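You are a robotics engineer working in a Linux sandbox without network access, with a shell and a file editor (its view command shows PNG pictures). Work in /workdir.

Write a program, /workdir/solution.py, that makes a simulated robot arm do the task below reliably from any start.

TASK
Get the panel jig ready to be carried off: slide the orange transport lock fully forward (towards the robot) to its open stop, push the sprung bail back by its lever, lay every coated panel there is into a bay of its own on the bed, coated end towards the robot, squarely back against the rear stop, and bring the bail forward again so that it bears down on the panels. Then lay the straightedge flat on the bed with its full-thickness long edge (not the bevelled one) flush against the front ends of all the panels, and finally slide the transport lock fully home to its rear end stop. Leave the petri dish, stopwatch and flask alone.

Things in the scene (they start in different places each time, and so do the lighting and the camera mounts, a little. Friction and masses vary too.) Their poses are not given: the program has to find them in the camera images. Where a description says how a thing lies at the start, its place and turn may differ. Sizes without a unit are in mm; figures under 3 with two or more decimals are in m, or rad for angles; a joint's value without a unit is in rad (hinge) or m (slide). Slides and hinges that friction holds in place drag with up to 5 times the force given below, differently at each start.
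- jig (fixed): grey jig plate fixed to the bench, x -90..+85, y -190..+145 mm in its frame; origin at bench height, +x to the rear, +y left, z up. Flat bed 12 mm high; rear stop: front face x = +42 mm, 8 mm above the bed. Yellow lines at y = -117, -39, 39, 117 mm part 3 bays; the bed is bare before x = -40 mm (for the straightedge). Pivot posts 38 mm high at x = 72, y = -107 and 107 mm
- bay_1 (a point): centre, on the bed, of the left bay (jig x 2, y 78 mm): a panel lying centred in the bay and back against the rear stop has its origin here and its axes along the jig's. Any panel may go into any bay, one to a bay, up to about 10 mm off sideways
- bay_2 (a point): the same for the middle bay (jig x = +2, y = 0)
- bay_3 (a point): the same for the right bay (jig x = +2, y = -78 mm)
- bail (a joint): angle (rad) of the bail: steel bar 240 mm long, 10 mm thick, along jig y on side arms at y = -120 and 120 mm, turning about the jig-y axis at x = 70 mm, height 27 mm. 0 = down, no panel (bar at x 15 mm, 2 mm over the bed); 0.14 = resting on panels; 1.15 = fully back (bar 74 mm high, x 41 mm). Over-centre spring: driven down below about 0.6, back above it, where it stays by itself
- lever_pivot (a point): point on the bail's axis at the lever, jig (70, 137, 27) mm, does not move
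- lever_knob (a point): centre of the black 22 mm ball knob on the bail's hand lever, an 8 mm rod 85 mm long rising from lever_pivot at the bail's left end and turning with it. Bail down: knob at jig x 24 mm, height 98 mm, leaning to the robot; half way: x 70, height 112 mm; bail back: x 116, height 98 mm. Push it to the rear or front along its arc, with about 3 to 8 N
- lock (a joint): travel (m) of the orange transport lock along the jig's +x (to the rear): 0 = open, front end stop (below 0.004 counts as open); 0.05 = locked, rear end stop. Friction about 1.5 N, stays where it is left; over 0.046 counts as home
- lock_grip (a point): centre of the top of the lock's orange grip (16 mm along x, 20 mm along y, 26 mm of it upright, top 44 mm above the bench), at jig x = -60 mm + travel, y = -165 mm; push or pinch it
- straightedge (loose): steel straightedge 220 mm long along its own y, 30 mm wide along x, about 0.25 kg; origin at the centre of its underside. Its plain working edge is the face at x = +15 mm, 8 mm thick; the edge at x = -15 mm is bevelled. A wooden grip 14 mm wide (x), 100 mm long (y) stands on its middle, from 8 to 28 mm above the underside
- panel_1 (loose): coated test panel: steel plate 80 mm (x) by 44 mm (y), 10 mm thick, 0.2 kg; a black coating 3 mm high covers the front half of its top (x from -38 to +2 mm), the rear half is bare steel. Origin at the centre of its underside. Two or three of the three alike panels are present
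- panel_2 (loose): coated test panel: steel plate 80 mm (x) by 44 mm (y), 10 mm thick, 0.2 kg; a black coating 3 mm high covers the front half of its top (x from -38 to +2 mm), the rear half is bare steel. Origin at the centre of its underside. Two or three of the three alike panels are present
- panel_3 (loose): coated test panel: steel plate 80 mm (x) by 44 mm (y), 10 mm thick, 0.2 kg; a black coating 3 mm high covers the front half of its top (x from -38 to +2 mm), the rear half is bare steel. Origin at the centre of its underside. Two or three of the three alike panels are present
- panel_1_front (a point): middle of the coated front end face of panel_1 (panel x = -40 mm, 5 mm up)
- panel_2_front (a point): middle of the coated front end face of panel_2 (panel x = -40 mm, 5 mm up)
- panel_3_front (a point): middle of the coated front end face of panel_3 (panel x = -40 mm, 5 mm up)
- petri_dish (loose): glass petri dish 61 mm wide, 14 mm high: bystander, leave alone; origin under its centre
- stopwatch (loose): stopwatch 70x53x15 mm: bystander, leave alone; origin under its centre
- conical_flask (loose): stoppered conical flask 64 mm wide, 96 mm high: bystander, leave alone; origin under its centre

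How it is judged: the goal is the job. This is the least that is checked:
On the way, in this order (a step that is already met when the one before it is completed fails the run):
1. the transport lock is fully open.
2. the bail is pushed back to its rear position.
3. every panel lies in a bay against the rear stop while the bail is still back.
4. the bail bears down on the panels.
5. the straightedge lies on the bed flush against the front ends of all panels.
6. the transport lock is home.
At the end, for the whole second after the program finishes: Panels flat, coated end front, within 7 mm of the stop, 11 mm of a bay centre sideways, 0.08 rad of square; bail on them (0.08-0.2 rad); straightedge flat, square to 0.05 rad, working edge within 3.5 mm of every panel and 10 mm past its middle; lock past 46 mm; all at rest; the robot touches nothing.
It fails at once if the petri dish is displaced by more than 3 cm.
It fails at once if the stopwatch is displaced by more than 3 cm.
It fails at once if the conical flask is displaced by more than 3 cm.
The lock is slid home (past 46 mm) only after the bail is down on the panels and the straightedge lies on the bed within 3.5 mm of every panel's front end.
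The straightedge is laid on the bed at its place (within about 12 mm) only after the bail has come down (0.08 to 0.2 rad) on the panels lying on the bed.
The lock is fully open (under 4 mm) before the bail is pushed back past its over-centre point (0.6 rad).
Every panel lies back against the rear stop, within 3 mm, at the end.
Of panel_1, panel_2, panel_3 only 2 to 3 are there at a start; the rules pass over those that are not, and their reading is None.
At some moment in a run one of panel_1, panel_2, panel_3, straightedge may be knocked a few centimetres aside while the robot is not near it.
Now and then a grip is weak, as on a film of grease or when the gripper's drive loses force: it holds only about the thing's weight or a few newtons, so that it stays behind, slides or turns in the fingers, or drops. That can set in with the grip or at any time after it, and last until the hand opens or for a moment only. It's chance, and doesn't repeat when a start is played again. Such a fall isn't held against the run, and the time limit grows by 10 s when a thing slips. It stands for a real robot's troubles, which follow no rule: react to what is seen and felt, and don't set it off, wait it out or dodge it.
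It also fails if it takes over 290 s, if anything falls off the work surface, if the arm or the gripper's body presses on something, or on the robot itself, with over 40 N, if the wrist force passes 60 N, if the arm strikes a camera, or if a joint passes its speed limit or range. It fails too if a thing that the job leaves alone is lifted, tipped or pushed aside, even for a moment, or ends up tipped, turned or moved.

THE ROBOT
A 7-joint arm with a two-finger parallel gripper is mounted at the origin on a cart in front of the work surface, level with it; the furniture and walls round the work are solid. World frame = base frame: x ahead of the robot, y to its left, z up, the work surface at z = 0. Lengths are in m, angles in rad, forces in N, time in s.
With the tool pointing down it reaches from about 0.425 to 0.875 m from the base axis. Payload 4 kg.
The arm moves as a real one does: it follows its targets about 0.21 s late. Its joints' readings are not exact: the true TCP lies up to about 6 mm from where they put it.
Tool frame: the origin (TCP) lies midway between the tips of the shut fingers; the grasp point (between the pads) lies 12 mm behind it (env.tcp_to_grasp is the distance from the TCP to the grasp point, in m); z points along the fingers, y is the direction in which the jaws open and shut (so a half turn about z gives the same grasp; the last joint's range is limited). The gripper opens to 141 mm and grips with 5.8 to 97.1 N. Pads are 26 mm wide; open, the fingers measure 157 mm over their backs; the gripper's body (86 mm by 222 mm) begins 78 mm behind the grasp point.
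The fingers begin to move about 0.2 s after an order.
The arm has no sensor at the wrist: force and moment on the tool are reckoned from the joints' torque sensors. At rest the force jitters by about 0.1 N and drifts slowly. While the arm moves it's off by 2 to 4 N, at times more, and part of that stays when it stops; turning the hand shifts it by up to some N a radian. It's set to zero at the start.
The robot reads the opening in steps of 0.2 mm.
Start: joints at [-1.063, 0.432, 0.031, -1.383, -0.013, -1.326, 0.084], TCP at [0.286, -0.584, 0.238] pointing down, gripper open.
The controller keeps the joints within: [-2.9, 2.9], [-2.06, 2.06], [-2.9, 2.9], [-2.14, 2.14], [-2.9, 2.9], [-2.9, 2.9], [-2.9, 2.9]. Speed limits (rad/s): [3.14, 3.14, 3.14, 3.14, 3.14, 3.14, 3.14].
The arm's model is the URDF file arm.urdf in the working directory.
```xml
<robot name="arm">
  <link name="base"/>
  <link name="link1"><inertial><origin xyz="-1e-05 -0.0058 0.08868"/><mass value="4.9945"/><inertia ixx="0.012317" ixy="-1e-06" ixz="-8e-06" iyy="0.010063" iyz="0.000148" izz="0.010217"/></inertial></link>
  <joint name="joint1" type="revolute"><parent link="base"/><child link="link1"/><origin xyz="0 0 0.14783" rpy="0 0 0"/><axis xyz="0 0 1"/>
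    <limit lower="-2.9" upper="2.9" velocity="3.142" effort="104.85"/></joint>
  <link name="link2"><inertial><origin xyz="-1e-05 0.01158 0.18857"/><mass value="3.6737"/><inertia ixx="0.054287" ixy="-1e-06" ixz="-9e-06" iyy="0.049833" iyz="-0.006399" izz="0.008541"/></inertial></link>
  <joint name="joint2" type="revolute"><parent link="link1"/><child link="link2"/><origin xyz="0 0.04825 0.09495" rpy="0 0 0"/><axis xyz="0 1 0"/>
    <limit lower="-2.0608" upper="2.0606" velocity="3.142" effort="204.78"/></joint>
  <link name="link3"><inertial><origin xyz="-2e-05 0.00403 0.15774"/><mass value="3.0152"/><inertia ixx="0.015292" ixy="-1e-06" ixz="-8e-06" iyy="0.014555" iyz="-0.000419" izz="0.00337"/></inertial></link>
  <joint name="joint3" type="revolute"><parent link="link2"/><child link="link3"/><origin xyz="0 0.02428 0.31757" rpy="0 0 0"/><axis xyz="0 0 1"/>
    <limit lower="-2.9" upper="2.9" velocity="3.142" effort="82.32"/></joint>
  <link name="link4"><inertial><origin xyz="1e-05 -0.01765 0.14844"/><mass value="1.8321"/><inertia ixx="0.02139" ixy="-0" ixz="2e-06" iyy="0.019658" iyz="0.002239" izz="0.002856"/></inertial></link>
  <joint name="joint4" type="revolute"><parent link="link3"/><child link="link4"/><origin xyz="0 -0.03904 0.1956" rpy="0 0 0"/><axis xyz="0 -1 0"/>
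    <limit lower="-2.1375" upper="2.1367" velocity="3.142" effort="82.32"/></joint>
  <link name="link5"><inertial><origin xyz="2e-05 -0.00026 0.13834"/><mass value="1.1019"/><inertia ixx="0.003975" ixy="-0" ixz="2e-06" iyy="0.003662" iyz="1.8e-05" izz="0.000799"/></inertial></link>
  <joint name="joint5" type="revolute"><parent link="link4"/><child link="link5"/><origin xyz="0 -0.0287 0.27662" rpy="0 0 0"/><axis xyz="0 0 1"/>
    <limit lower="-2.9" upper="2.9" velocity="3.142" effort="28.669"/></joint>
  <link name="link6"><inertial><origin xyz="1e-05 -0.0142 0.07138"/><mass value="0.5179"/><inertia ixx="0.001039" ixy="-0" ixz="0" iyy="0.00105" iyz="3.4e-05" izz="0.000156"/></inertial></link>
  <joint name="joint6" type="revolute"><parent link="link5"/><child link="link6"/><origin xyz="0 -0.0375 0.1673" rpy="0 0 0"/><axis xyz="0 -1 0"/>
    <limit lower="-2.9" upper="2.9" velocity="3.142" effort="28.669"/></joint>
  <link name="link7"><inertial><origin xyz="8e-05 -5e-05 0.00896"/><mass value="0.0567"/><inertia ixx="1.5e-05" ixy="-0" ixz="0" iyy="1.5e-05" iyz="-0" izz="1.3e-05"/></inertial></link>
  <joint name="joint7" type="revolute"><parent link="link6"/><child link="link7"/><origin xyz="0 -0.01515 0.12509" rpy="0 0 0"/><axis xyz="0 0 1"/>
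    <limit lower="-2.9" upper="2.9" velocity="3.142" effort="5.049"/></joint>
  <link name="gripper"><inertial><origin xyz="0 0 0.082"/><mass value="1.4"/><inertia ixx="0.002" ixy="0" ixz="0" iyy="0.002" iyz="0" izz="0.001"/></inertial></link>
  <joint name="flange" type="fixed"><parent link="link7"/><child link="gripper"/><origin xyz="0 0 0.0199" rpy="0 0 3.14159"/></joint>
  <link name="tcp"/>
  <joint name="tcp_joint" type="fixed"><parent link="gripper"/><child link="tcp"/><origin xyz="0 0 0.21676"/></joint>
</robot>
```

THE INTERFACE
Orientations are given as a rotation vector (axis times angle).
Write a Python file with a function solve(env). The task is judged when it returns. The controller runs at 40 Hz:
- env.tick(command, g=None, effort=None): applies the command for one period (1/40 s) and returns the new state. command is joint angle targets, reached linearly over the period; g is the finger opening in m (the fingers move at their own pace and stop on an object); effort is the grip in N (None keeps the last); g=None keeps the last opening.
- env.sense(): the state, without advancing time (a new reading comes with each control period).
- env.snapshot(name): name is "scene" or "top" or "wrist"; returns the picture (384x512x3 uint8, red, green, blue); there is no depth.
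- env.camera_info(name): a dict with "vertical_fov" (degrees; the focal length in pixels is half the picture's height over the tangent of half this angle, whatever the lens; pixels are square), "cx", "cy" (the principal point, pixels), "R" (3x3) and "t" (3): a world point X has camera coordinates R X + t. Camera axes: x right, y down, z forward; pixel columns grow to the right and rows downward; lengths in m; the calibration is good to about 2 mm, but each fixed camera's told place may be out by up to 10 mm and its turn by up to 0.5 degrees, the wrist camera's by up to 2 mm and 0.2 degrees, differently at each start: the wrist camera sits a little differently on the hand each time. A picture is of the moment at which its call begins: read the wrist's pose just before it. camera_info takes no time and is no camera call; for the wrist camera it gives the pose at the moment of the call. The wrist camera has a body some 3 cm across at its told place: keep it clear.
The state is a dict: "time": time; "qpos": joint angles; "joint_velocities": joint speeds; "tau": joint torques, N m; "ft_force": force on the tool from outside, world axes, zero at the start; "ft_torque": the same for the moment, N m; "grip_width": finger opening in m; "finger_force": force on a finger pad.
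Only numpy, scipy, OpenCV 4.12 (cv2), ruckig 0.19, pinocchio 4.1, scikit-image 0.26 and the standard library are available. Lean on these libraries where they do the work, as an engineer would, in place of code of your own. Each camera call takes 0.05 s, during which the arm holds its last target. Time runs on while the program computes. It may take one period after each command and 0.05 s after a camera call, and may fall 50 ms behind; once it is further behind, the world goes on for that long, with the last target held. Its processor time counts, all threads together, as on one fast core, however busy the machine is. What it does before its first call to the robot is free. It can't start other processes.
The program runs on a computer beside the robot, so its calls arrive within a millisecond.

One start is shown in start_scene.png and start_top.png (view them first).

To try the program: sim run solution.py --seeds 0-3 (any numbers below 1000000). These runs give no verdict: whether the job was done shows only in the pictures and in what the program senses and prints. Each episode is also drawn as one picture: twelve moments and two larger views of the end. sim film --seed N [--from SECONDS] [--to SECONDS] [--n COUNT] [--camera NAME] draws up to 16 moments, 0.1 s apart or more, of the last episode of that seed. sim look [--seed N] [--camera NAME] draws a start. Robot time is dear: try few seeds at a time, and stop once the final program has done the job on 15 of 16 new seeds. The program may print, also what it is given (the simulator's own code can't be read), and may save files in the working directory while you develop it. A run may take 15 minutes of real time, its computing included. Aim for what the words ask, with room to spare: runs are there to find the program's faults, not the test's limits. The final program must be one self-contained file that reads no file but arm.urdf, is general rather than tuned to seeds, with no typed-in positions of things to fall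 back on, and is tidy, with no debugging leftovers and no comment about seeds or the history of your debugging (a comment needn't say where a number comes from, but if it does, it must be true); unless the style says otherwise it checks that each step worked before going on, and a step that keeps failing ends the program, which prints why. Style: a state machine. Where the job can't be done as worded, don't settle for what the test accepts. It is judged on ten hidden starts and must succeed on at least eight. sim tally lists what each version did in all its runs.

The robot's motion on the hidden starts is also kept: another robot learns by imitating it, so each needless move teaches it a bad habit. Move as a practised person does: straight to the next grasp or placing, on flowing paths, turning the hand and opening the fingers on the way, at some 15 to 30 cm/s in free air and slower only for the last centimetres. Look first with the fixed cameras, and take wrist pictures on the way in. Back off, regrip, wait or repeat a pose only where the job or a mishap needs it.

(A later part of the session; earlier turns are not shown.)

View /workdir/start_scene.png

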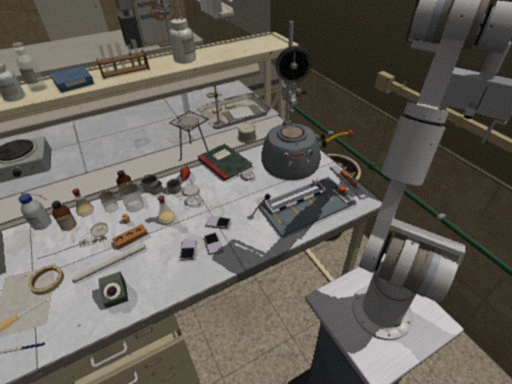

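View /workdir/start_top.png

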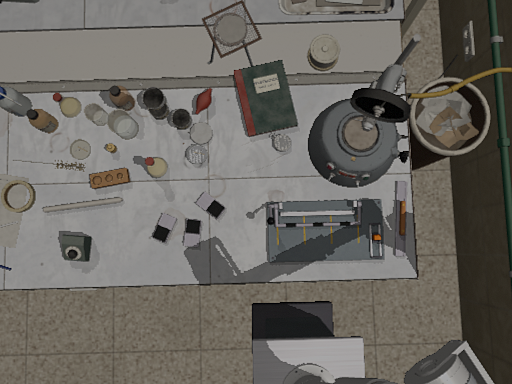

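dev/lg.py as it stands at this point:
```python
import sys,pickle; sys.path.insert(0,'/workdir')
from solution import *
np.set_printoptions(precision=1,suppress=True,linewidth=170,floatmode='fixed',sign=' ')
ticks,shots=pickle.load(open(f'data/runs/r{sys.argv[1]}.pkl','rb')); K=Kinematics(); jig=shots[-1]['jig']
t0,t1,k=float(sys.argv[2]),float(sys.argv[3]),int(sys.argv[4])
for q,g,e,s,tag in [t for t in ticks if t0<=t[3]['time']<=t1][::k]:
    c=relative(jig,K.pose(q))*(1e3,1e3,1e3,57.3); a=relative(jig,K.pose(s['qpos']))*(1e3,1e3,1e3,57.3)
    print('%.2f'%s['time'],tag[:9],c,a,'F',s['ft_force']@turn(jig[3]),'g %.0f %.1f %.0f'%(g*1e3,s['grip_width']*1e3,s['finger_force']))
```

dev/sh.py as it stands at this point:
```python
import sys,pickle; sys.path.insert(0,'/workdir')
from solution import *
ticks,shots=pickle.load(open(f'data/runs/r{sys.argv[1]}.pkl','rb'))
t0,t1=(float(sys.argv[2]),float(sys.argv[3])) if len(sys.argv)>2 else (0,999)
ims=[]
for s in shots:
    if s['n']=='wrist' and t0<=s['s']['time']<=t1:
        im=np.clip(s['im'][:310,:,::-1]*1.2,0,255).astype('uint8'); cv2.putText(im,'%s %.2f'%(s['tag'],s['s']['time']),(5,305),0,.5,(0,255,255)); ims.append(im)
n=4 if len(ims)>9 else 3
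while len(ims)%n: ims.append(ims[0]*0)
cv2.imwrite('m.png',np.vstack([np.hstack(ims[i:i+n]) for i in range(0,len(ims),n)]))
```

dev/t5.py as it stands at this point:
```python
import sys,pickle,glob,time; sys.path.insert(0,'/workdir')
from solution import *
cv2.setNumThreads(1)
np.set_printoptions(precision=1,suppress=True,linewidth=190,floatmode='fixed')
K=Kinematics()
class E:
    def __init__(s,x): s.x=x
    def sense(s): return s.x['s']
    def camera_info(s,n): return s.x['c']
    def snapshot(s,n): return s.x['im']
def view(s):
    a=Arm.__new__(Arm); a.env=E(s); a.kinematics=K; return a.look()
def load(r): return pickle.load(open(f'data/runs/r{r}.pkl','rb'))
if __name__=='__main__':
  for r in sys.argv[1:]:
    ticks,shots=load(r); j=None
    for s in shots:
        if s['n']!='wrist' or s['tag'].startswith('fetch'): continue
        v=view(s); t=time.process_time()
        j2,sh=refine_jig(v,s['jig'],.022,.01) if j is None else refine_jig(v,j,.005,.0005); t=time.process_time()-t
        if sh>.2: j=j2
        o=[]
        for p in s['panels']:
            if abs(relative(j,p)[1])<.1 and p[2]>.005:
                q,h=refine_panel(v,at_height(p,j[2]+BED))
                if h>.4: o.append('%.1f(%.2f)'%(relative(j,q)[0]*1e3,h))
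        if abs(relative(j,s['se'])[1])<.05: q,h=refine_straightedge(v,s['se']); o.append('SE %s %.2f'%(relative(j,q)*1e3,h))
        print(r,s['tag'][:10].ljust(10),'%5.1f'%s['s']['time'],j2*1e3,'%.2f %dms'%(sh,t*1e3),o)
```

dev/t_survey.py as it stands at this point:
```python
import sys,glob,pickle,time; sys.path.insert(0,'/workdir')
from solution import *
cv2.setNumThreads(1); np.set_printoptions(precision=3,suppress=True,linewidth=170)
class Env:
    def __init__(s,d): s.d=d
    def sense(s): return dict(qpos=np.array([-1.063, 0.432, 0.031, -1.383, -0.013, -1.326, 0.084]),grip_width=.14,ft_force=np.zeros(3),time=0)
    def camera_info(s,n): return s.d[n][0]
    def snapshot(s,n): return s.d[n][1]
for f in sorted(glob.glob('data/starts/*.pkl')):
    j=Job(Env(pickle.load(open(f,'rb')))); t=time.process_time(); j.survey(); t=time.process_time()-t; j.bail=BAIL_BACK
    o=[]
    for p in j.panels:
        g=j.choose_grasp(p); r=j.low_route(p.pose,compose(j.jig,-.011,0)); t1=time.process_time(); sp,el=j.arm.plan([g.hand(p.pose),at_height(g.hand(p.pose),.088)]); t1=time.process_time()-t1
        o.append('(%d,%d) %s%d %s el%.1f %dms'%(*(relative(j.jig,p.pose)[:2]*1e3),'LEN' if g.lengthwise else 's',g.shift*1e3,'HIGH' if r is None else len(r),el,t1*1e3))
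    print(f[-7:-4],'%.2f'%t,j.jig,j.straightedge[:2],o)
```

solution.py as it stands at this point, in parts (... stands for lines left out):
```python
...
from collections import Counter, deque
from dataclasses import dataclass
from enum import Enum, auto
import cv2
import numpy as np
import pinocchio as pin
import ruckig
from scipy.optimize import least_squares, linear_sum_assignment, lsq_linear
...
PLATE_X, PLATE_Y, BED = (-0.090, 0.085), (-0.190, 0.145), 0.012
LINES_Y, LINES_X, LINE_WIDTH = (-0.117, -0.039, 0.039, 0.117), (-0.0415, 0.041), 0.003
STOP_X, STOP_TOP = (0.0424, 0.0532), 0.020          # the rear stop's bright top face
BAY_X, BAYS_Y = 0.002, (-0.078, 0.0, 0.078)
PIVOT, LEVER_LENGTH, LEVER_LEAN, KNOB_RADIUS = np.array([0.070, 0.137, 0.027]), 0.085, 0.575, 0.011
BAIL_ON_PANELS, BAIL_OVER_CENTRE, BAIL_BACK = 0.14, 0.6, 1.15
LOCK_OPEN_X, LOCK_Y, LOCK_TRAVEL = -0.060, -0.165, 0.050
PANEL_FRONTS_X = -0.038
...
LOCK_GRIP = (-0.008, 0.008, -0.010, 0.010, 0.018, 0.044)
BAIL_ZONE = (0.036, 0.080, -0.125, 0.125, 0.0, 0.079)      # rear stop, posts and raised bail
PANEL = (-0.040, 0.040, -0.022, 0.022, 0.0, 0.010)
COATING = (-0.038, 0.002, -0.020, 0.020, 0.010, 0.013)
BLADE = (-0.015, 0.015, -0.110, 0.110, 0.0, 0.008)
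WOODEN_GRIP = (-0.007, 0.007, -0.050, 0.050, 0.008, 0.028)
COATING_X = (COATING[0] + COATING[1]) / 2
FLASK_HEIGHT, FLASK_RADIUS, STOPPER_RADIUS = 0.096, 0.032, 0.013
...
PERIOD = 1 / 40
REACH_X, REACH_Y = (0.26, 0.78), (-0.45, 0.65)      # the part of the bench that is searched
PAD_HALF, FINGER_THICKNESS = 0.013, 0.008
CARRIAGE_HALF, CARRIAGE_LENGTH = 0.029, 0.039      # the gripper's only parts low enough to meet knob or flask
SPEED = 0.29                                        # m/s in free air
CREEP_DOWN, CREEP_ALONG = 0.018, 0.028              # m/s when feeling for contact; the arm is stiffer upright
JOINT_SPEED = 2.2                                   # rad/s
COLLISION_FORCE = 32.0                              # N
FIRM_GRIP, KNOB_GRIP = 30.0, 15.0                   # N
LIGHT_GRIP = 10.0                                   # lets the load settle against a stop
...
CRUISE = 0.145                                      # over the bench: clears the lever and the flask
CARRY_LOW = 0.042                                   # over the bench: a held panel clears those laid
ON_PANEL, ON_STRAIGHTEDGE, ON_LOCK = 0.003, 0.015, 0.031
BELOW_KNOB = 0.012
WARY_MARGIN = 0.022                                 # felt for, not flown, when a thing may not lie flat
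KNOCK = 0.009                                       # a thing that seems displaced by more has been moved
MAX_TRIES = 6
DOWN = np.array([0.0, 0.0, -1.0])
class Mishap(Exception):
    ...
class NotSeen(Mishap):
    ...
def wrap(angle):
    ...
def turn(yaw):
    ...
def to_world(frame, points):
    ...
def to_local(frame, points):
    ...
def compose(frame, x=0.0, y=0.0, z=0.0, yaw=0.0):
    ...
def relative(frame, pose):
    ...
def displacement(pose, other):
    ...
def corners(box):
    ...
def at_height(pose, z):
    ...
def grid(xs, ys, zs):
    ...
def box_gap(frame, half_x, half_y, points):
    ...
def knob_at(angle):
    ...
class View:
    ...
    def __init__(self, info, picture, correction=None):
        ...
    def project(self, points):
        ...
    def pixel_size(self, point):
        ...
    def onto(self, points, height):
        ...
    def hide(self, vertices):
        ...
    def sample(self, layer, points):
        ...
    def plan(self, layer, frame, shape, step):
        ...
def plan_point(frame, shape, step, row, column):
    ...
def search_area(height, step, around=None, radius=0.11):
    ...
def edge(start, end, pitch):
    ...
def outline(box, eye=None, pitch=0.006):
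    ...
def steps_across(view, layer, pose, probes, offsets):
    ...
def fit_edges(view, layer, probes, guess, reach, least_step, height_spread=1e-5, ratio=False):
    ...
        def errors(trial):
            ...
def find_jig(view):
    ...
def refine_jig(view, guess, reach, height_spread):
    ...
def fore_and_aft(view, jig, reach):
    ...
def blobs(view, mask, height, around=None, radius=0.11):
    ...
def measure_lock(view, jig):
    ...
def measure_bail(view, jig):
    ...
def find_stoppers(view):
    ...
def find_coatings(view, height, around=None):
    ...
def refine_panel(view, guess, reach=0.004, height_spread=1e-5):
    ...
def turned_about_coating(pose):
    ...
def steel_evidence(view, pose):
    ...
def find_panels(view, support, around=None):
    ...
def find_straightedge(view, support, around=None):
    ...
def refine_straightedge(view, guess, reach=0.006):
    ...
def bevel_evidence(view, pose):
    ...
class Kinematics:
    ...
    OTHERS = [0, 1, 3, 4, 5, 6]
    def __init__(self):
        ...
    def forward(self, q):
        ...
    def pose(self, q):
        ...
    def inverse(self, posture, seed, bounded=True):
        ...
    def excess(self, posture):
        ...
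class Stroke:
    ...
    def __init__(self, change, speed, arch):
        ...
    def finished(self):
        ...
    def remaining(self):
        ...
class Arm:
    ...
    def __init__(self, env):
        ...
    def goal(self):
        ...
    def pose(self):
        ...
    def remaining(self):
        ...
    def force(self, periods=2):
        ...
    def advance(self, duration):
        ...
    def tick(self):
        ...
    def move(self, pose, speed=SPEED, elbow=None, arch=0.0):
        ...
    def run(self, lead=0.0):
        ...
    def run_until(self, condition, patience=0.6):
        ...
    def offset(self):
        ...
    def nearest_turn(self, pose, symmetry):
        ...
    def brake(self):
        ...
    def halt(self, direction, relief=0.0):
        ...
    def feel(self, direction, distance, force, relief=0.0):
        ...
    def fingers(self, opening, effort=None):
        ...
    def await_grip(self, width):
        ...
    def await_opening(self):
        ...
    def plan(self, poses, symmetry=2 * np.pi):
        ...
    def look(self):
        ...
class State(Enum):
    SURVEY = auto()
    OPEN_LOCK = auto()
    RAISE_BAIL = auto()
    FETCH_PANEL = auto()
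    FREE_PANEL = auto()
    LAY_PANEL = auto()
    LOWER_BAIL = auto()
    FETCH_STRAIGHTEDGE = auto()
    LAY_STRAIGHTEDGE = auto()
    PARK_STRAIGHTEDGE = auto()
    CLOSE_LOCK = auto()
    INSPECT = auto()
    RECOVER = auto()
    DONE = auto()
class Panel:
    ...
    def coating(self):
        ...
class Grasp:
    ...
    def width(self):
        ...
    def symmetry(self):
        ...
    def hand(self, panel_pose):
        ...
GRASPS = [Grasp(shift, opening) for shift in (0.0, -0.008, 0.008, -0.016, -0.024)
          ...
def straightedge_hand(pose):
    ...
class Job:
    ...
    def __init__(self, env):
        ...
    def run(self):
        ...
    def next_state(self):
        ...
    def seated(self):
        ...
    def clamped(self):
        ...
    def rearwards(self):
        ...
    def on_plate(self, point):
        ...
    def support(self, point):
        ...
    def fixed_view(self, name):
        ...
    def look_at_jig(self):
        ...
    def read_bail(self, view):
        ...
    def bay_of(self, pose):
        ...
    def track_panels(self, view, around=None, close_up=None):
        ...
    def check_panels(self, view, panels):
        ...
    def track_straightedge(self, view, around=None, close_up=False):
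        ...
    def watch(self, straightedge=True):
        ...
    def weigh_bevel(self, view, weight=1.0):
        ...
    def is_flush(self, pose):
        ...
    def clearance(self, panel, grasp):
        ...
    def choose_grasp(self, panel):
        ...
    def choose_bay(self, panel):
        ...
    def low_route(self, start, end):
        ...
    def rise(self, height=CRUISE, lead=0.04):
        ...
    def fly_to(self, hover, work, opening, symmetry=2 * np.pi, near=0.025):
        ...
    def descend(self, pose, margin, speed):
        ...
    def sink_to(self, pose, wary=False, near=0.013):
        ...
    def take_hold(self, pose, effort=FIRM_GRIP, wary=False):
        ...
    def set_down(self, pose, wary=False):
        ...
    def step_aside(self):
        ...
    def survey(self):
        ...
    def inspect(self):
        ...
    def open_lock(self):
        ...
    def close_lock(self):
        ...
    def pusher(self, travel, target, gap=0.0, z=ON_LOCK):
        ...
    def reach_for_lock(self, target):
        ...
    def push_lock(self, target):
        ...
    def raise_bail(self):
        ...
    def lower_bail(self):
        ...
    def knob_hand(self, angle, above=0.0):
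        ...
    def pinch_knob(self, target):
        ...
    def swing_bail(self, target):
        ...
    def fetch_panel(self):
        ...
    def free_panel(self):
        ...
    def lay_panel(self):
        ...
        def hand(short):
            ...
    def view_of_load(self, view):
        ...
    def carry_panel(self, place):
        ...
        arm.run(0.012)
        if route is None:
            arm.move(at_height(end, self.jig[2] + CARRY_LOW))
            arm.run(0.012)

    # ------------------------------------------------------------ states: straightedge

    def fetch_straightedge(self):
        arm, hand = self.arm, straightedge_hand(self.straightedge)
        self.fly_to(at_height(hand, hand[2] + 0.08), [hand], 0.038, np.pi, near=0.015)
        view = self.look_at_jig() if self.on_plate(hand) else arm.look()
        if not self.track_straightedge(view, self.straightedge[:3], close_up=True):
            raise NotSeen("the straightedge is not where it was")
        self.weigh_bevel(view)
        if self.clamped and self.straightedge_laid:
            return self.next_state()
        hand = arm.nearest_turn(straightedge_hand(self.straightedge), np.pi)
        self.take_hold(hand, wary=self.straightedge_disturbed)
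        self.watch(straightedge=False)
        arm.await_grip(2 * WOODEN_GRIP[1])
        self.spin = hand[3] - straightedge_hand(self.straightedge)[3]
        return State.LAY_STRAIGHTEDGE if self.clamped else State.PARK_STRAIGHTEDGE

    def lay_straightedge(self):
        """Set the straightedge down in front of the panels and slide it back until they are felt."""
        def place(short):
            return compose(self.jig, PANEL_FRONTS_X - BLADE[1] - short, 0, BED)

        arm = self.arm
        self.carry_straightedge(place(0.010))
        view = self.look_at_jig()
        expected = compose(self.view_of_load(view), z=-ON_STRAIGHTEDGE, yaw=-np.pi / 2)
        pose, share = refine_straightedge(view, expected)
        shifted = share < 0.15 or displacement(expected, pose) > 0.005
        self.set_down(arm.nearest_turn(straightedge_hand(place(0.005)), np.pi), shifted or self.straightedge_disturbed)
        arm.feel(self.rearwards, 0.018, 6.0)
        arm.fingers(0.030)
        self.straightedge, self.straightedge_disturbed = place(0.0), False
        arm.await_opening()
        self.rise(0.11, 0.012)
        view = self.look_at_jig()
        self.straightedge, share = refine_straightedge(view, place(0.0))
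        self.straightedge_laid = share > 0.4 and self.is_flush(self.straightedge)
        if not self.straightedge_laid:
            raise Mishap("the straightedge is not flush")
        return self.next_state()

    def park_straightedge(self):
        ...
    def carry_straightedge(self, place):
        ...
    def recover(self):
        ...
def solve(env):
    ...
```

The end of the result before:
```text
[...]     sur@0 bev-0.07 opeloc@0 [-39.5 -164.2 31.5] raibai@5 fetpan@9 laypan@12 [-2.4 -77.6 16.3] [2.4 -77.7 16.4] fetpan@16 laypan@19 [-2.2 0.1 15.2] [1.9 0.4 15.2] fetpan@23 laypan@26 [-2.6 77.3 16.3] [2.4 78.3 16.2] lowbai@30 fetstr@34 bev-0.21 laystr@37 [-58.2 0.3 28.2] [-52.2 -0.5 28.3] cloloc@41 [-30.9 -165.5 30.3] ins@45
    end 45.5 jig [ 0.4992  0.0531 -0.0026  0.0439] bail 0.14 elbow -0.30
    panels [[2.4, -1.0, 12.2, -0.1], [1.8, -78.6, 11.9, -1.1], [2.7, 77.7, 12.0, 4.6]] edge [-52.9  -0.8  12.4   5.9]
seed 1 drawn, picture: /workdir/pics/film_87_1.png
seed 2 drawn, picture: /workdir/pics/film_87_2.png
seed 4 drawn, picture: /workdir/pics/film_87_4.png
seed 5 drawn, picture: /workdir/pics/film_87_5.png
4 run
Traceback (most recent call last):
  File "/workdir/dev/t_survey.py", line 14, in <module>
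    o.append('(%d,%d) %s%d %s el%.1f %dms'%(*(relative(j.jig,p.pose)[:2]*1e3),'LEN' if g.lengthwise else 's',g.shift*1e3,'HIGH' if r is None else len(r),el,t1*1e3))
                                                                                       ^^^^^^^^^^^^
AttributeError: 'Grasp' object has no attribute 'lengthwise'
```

```bash
cd /workdir; sed -i 's/g.lengthwise/g.by_ends/' dev/t_survey.py; python dev/lg.py 2 14.3 15.9 2; python dev/lg.py 2 27.3 29.3 3;  python dev/sh.py 2 13 72; cp m.png m1.png; cat > dev/ends.py <<'E'
from t5 import *
ims=[]
for r in sys.argv[1:]:
    ticks,shots=load(r)
    a=[s for s in shots if s['tag']=='fetch_straightedge' and s['n']=='wrist'][0]['im'][0:280,170:370]
    b=[s for s in shots if s['tag']=='lay_straightedge' and s['n']=='wrist'][-1]['im'][0:280,50:350]
    im=np.hstack([a,b])[...,::-1].copy(); im=np.clip(im*(150/im.mean()),0,255).astype('uint8'); cv2.putText(im,r,(5,20),0,.7,(0,0,255),2); ims.append(im)
n=2 if len(ims)<=4 else 4
while len(ims)%n: ims.append(ims[0]*0)
im=np.vstack([np.hstack(ims[i:i+n]) for i in range(0,len(ims),n)])
cv2.imwrite('m.png',cv2.resize(im,None,fx=1900/im.shape[1],fy=1900/im.shape[1],interpolation=cv2.INTER_CUBIC))
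E
python dev/ends.py 1 2 4 5
```

View /workdir/m1.png

View /workdir/m.png

```text
14.31 lay_panel [-5.1  2.7 43.3 42.1] [-2.0 49.6 44.6 64.2] F [-1.7  3.8 -2.2] g 0 43.6 30
14.36 lay_panel [-5.2 -7.8 43.3 36.6] [-2.0 39.0 44.6 58.8] F [-1.8  2.4 -2.3] g 0 43.6 30
14.41 lay_panel [ -5.3 -18.3  43.3  31.2] [-2.1 28.5 44.6 53.3] F [-1.2  2.7 -1.5] g 0 43.6 30
14.46 lay_panel [ -5.5 -28.9  43.3  25.7] [-2.1 17.9 44.6 47.9] F [-1.2  2.6 -2.8] g 0 43.6 30
14.51 lay_panel [ -5.6 -39.4  43.3  20.3] [-2.2  7.3 44.6 42.5] F [-0.9  2.2 -2.4] g 0 43.6 30
14.56 lay_panel [ -5.8 -49.4  43.3  15.1] [-2.2 -3.3 44.6 37.0] F [-1.3  3.4 -1.9] g 0 43.6 30
14.61 lay_panel [ -5.9 -58.3  43.3  10.5] [ -2.3 -13.8  44.6  31.6] F [-0.3  3.2 -1.8] g 0 43.6 30
14.66 lay_panel [ -6.0 -65.6  43.3   6.7] [ -2.4 -24.3  44.6  26.3] F [ 0.1  2.9 -1.7] g 0 43.6 30
14.71 lay_panel [ -6.1 -71.3  43.3   3.8] [ -2.4 -34.6  44.6  21.2] F [-0.1  2.0 -3.1] g 0 43.6 30
14.81 lay_panel [ -6.0 -75.3  43.3   1.7] [ -3.1 -55.0  44.6  12.2] F [-0.8  0.9 -2.4] g 0 43.6 30
14.86 lay_panel [ -5.1 -78.0  43.2   0.4] [ -3.8 -63.6  45.0   8.9] F [-0.5 -2.2 -0.6] g 0 43.6 30
14.91 lay_panel [ -3.6 -79.5  42.1  -0.3] [ -5.0 -68.1  44.7   6.3] F [-0.3  0.1 -3.2] g 0 43.6 30
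14.96 lay_panel [ -2.3 -80.2  39.4  -0.6] [ -5.6 -70.1  44.7   4.4] F [-2.2  0.8 -1.1] g 0 43.6 30
15.01 lay_panel [ -1.8 -80.3  35.2  -0.7] [ -4.3 -71.7  44.5   2.9] F [-0.4  2.0 -1.8] g 0 43.6 30
15.06 lay_panel [ -1.8 -80.3  30.3  -0.7] [ -3.4 -73.4  44.0   1.8] F [-0.6  2.9 -1.0] g 0 43.6 30
15.11 lay_panel [ -1.8 -80.3  25.6  -0.7] [ -2.6 -75.0  42.1   0.9] F [-1.1  2.4 -1.1] g 0 43.6 30
15.16 lay_panel [ -1.8 -80.3  22.0  -0.7] [ -2.0 -76.4  39.1   0.3] F [-1.2  2.3 -1.5] g 0 43.6 30
15.21 lay_panel [ -1.8 -80.3  20.0  -0.7] [ -1.4 -77.7  35.6  -0.1] F [-1.2  2.2 -1.8] g 0 43.8 10
15.26 lay_panel [ -1.8 -80.3  18.7  -0.7] [ -0.5 -78.8  32.1  -0.4] F [-0.4  1.9 -2.1] g 0 43.8 10
15.31 lay_panel [ -1.8 -80.3  17.8  -0.7] [  0.3 -79.9  28.6  -0.7] F [-0.1  1.5 -2.3] g 0 43.8 10
15.36 lay_panel [ -1.8 -80.3  16.9  -0.7] [  0.8 -80.1  25.5  -0.7] F [-0.1  2.6 -2.1] g 0 43.8 10
15.41 lay_panel [ -1.8 -80.3  16.0  -0.7] [  0.8 -80.0  23.1  -0.7] F [ 0.5  2.3 -0.5] g 0 43.8 10
15.46 recover [ -1.8 -80.3  15.6  -0.7] [  0.5 -80.0  22.3  -0.7] F [  0.2   3.5  18.3] g 56 39.6 15
15.51 recover [ -1.8 -80.3  15.1  -0.7] [  0.8 -79.9  22.0  -0.5] F [-2.5  3.0 27.9] g 56 39.7 19
15.56 recover [ -1.8 -80.3  14.5  -0.7] [  1.7 -79.9  21.9  -0.3] F [-2.7  3.3 31.9] g 56 39.7 20
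15.61 recover [ -2.2 -80.1  23.9  -0.7] [  2.6 -79.9  21.9  -0.2] F [-2.1  2.3 35.1] g 56 39.9 21
15.66 recover [ -2.2 -80.1  24.9  -0.7] [  2.9 -79.9  21.8  -0.2] F [-1.0  1.2 28.1] g 56 40.8 10
15.71 recover [ -2.2 -80.1  27.7  -0.7] [  2.8 -81.4  21.6  -0.3] F [-0.1 -0.4 15.9] g 56 45.6 6
15.76 recover [ -2.3 -80.1  32.7  -0.7] [  2.5 -83.9  21.9  -0.7] F [ 2.3  0.9  7.7] g 56 51.3 3
15.81 recover [ -2.2 -80.1  39.9  -0.7] [ -0.8 -84.8  22.5  -1.1] F [-0.3  0.3 -1.1] g 56 54.1 0
15.86 recover [ -2.2 -80.1  49.4  -0.7] [ -4.2 -82.3  24.2  -0.8] F [-3.0  1.6 -0.6] g 56 55.0 0
27.31 lay_panel [-9.1 20.8 43.3  1.5] [-12.0  75.1  44.9   5.9] F [-1.0  1.9 -1.8] g 0 43.6 30
27.38 lay_panel [-8.4  8.9 43.3  0.6] [-10.7  54.3  44.8   4.2] F [-1.0  2.1 -2.4] g 0 43.6 30
27.51 lay_panel [-7.4  1.9 43.3  0.0] [-8.6 21.3 45.1  1.4] F [ 0.4 -2.9 -1.1] g 0 43.6 30
27.58 lay_panel [-4.7 -1.0 42.8 -0.2] [-8.9 11.7 44.8  0.6] F [-0.8  0.0 -2.2] g 0 43.6 30
27.66 lay_panel [-1.7 -2.0 39.4 -0.2] [-7.4  7.5 44.6  0.3] F [-0.0  1.7 -1.5] g 0 43.6 30
27.73 lay_panel [-0.8 -2.2 32.8 -0.3] [-5.8  3.5 44.2  0.1] F [ 0.1  1.8 -0.7] g 0 43.6 30
27.81 lay_panel [-0.7 -2.2 25.8 -0.3] [-5.1 -0.1 41.2 -0.2] F [ 0.1  0.9 -1.0] g 0 43.6 30
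27.88 lay_panel [-0.7 -2.2 21.1 -0.3] [-3.5 -1.0 36.3 -0.3] F [-0.5  1.4 -1.3] g 0 43.8 10
27.96 lay_panel [-0.7 -2.2 19.2 -0.3] [-1.3 -1.1 31.0 -0.3] F [ 0.1  1.6 -2.0] g 0 43.8 10
28.03 lay_panel [-0.7 -2.2 17.8 -0.3] [ 0.5 -1.1 26.7 -0.3] F [ 0.6  2.0 -2.2] g 0 43.8 10
28.11 lay_panel [-0.7 -2.2 16.5 -0.3] [ 1.9 -1.1 23.2 -0.3] F [ 0.6  1.9 -2.2] g 0 43.8 10
28.18 lay_panel [-0.7 -2.2 15.1 -0.3] [ 1.7 -1.3 20.6 -0.3] F [ 0.3  1.6 -0.6] g 0 43.6 10
28.26 lay_panel [-0.7 -2.2 13.8 -0.3] [ 1.5 -1.3 18.8 -0.2] F [ 0.6  1.8  1.3] g 0 43.8 10
28.33 lay_panel [-0.7 -2.2 12.4 -0.3] [ 1.0 -1.3 17.0 -0.3] F [ 0.4  2.0  1.2] g 0 43.8 10
28.41 lay_panel [-0.7 -2.2 11.1 -0.3] [ 0.5 -1.3 15.3 -0.3] F [ 0.4  1.9  1.4] g 0 44.0 10
28.48 lay_panel [-0.7 -2.2  9.7 -0.3] [ 0.1 -1.3 13.7 -0.3] F [ 0.8  2.0  1.2] g 0 44.0 10
28.56 lay_panel [-0.7 -2.2  8.4 -0.3] [-0.2 -1.5 13.0 -0.2] F [ 0.9  1.1  9.5] g 0 44.0 15
28.63 lay_panel [-0.3 -2.2 13.9 -0.3] [-0.1 -1.5 12.9 -0.0] F [-0.1  1.1 20.3] g 0 44.0 20
28.71 lay_panel [ 1.7 -2.2 13.9 -0.3] [-0.1 -1.5 12.9  0.0] F [  0.1   1.1  19.8] g 0 44.0 20
28.78 lay_panel [ 3.8 -2.2 13.9 -0.3] [-0.1 -1.5 13.0  0.0] F [  0.9   0.8  13.3] g 0 44.0 17
28.86 lay_panel [ 5.9 -2.2 13.9 -0.3] [-0.1 -1.6 13.1 -0.0] F [ 0.9  1.5  5.9] g 0 44.0 13
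28.93 lay_panel [ 8.0 -2.2 13.9 -0.3] [ 0.1 -1.6 13.0 -0.0] F [-0.4  1.4  5.8] g 0 44.0 13
29.01 lay_panel [10.1 -2.2 13.9 -0.3] [ 1.7 -1.5 13.0 -0.1] F [ 0.1  1.4  4.3] g 0 44.0 12
29.08 lay_panel [12.2 -2.3 13.9 -0.3] [ 3.8 -1.5 13.1 -0.1] F [-0.8  1.4  3.6] g 0 44.0 12
29.16 lay_panel [14.3 -2.3 13.9 -0.3] [ 6.1 -1.5 13.1 -0.1] F [-0.6  1.1  2.1] g 0 44.0 11
29.23 lay_panel [16.0 -2.3 13.9 -0.3] [ 8.7 -1.5 13.1 -0.1] F [-0.8  0.5  1.0] g 0 44.0 10
```

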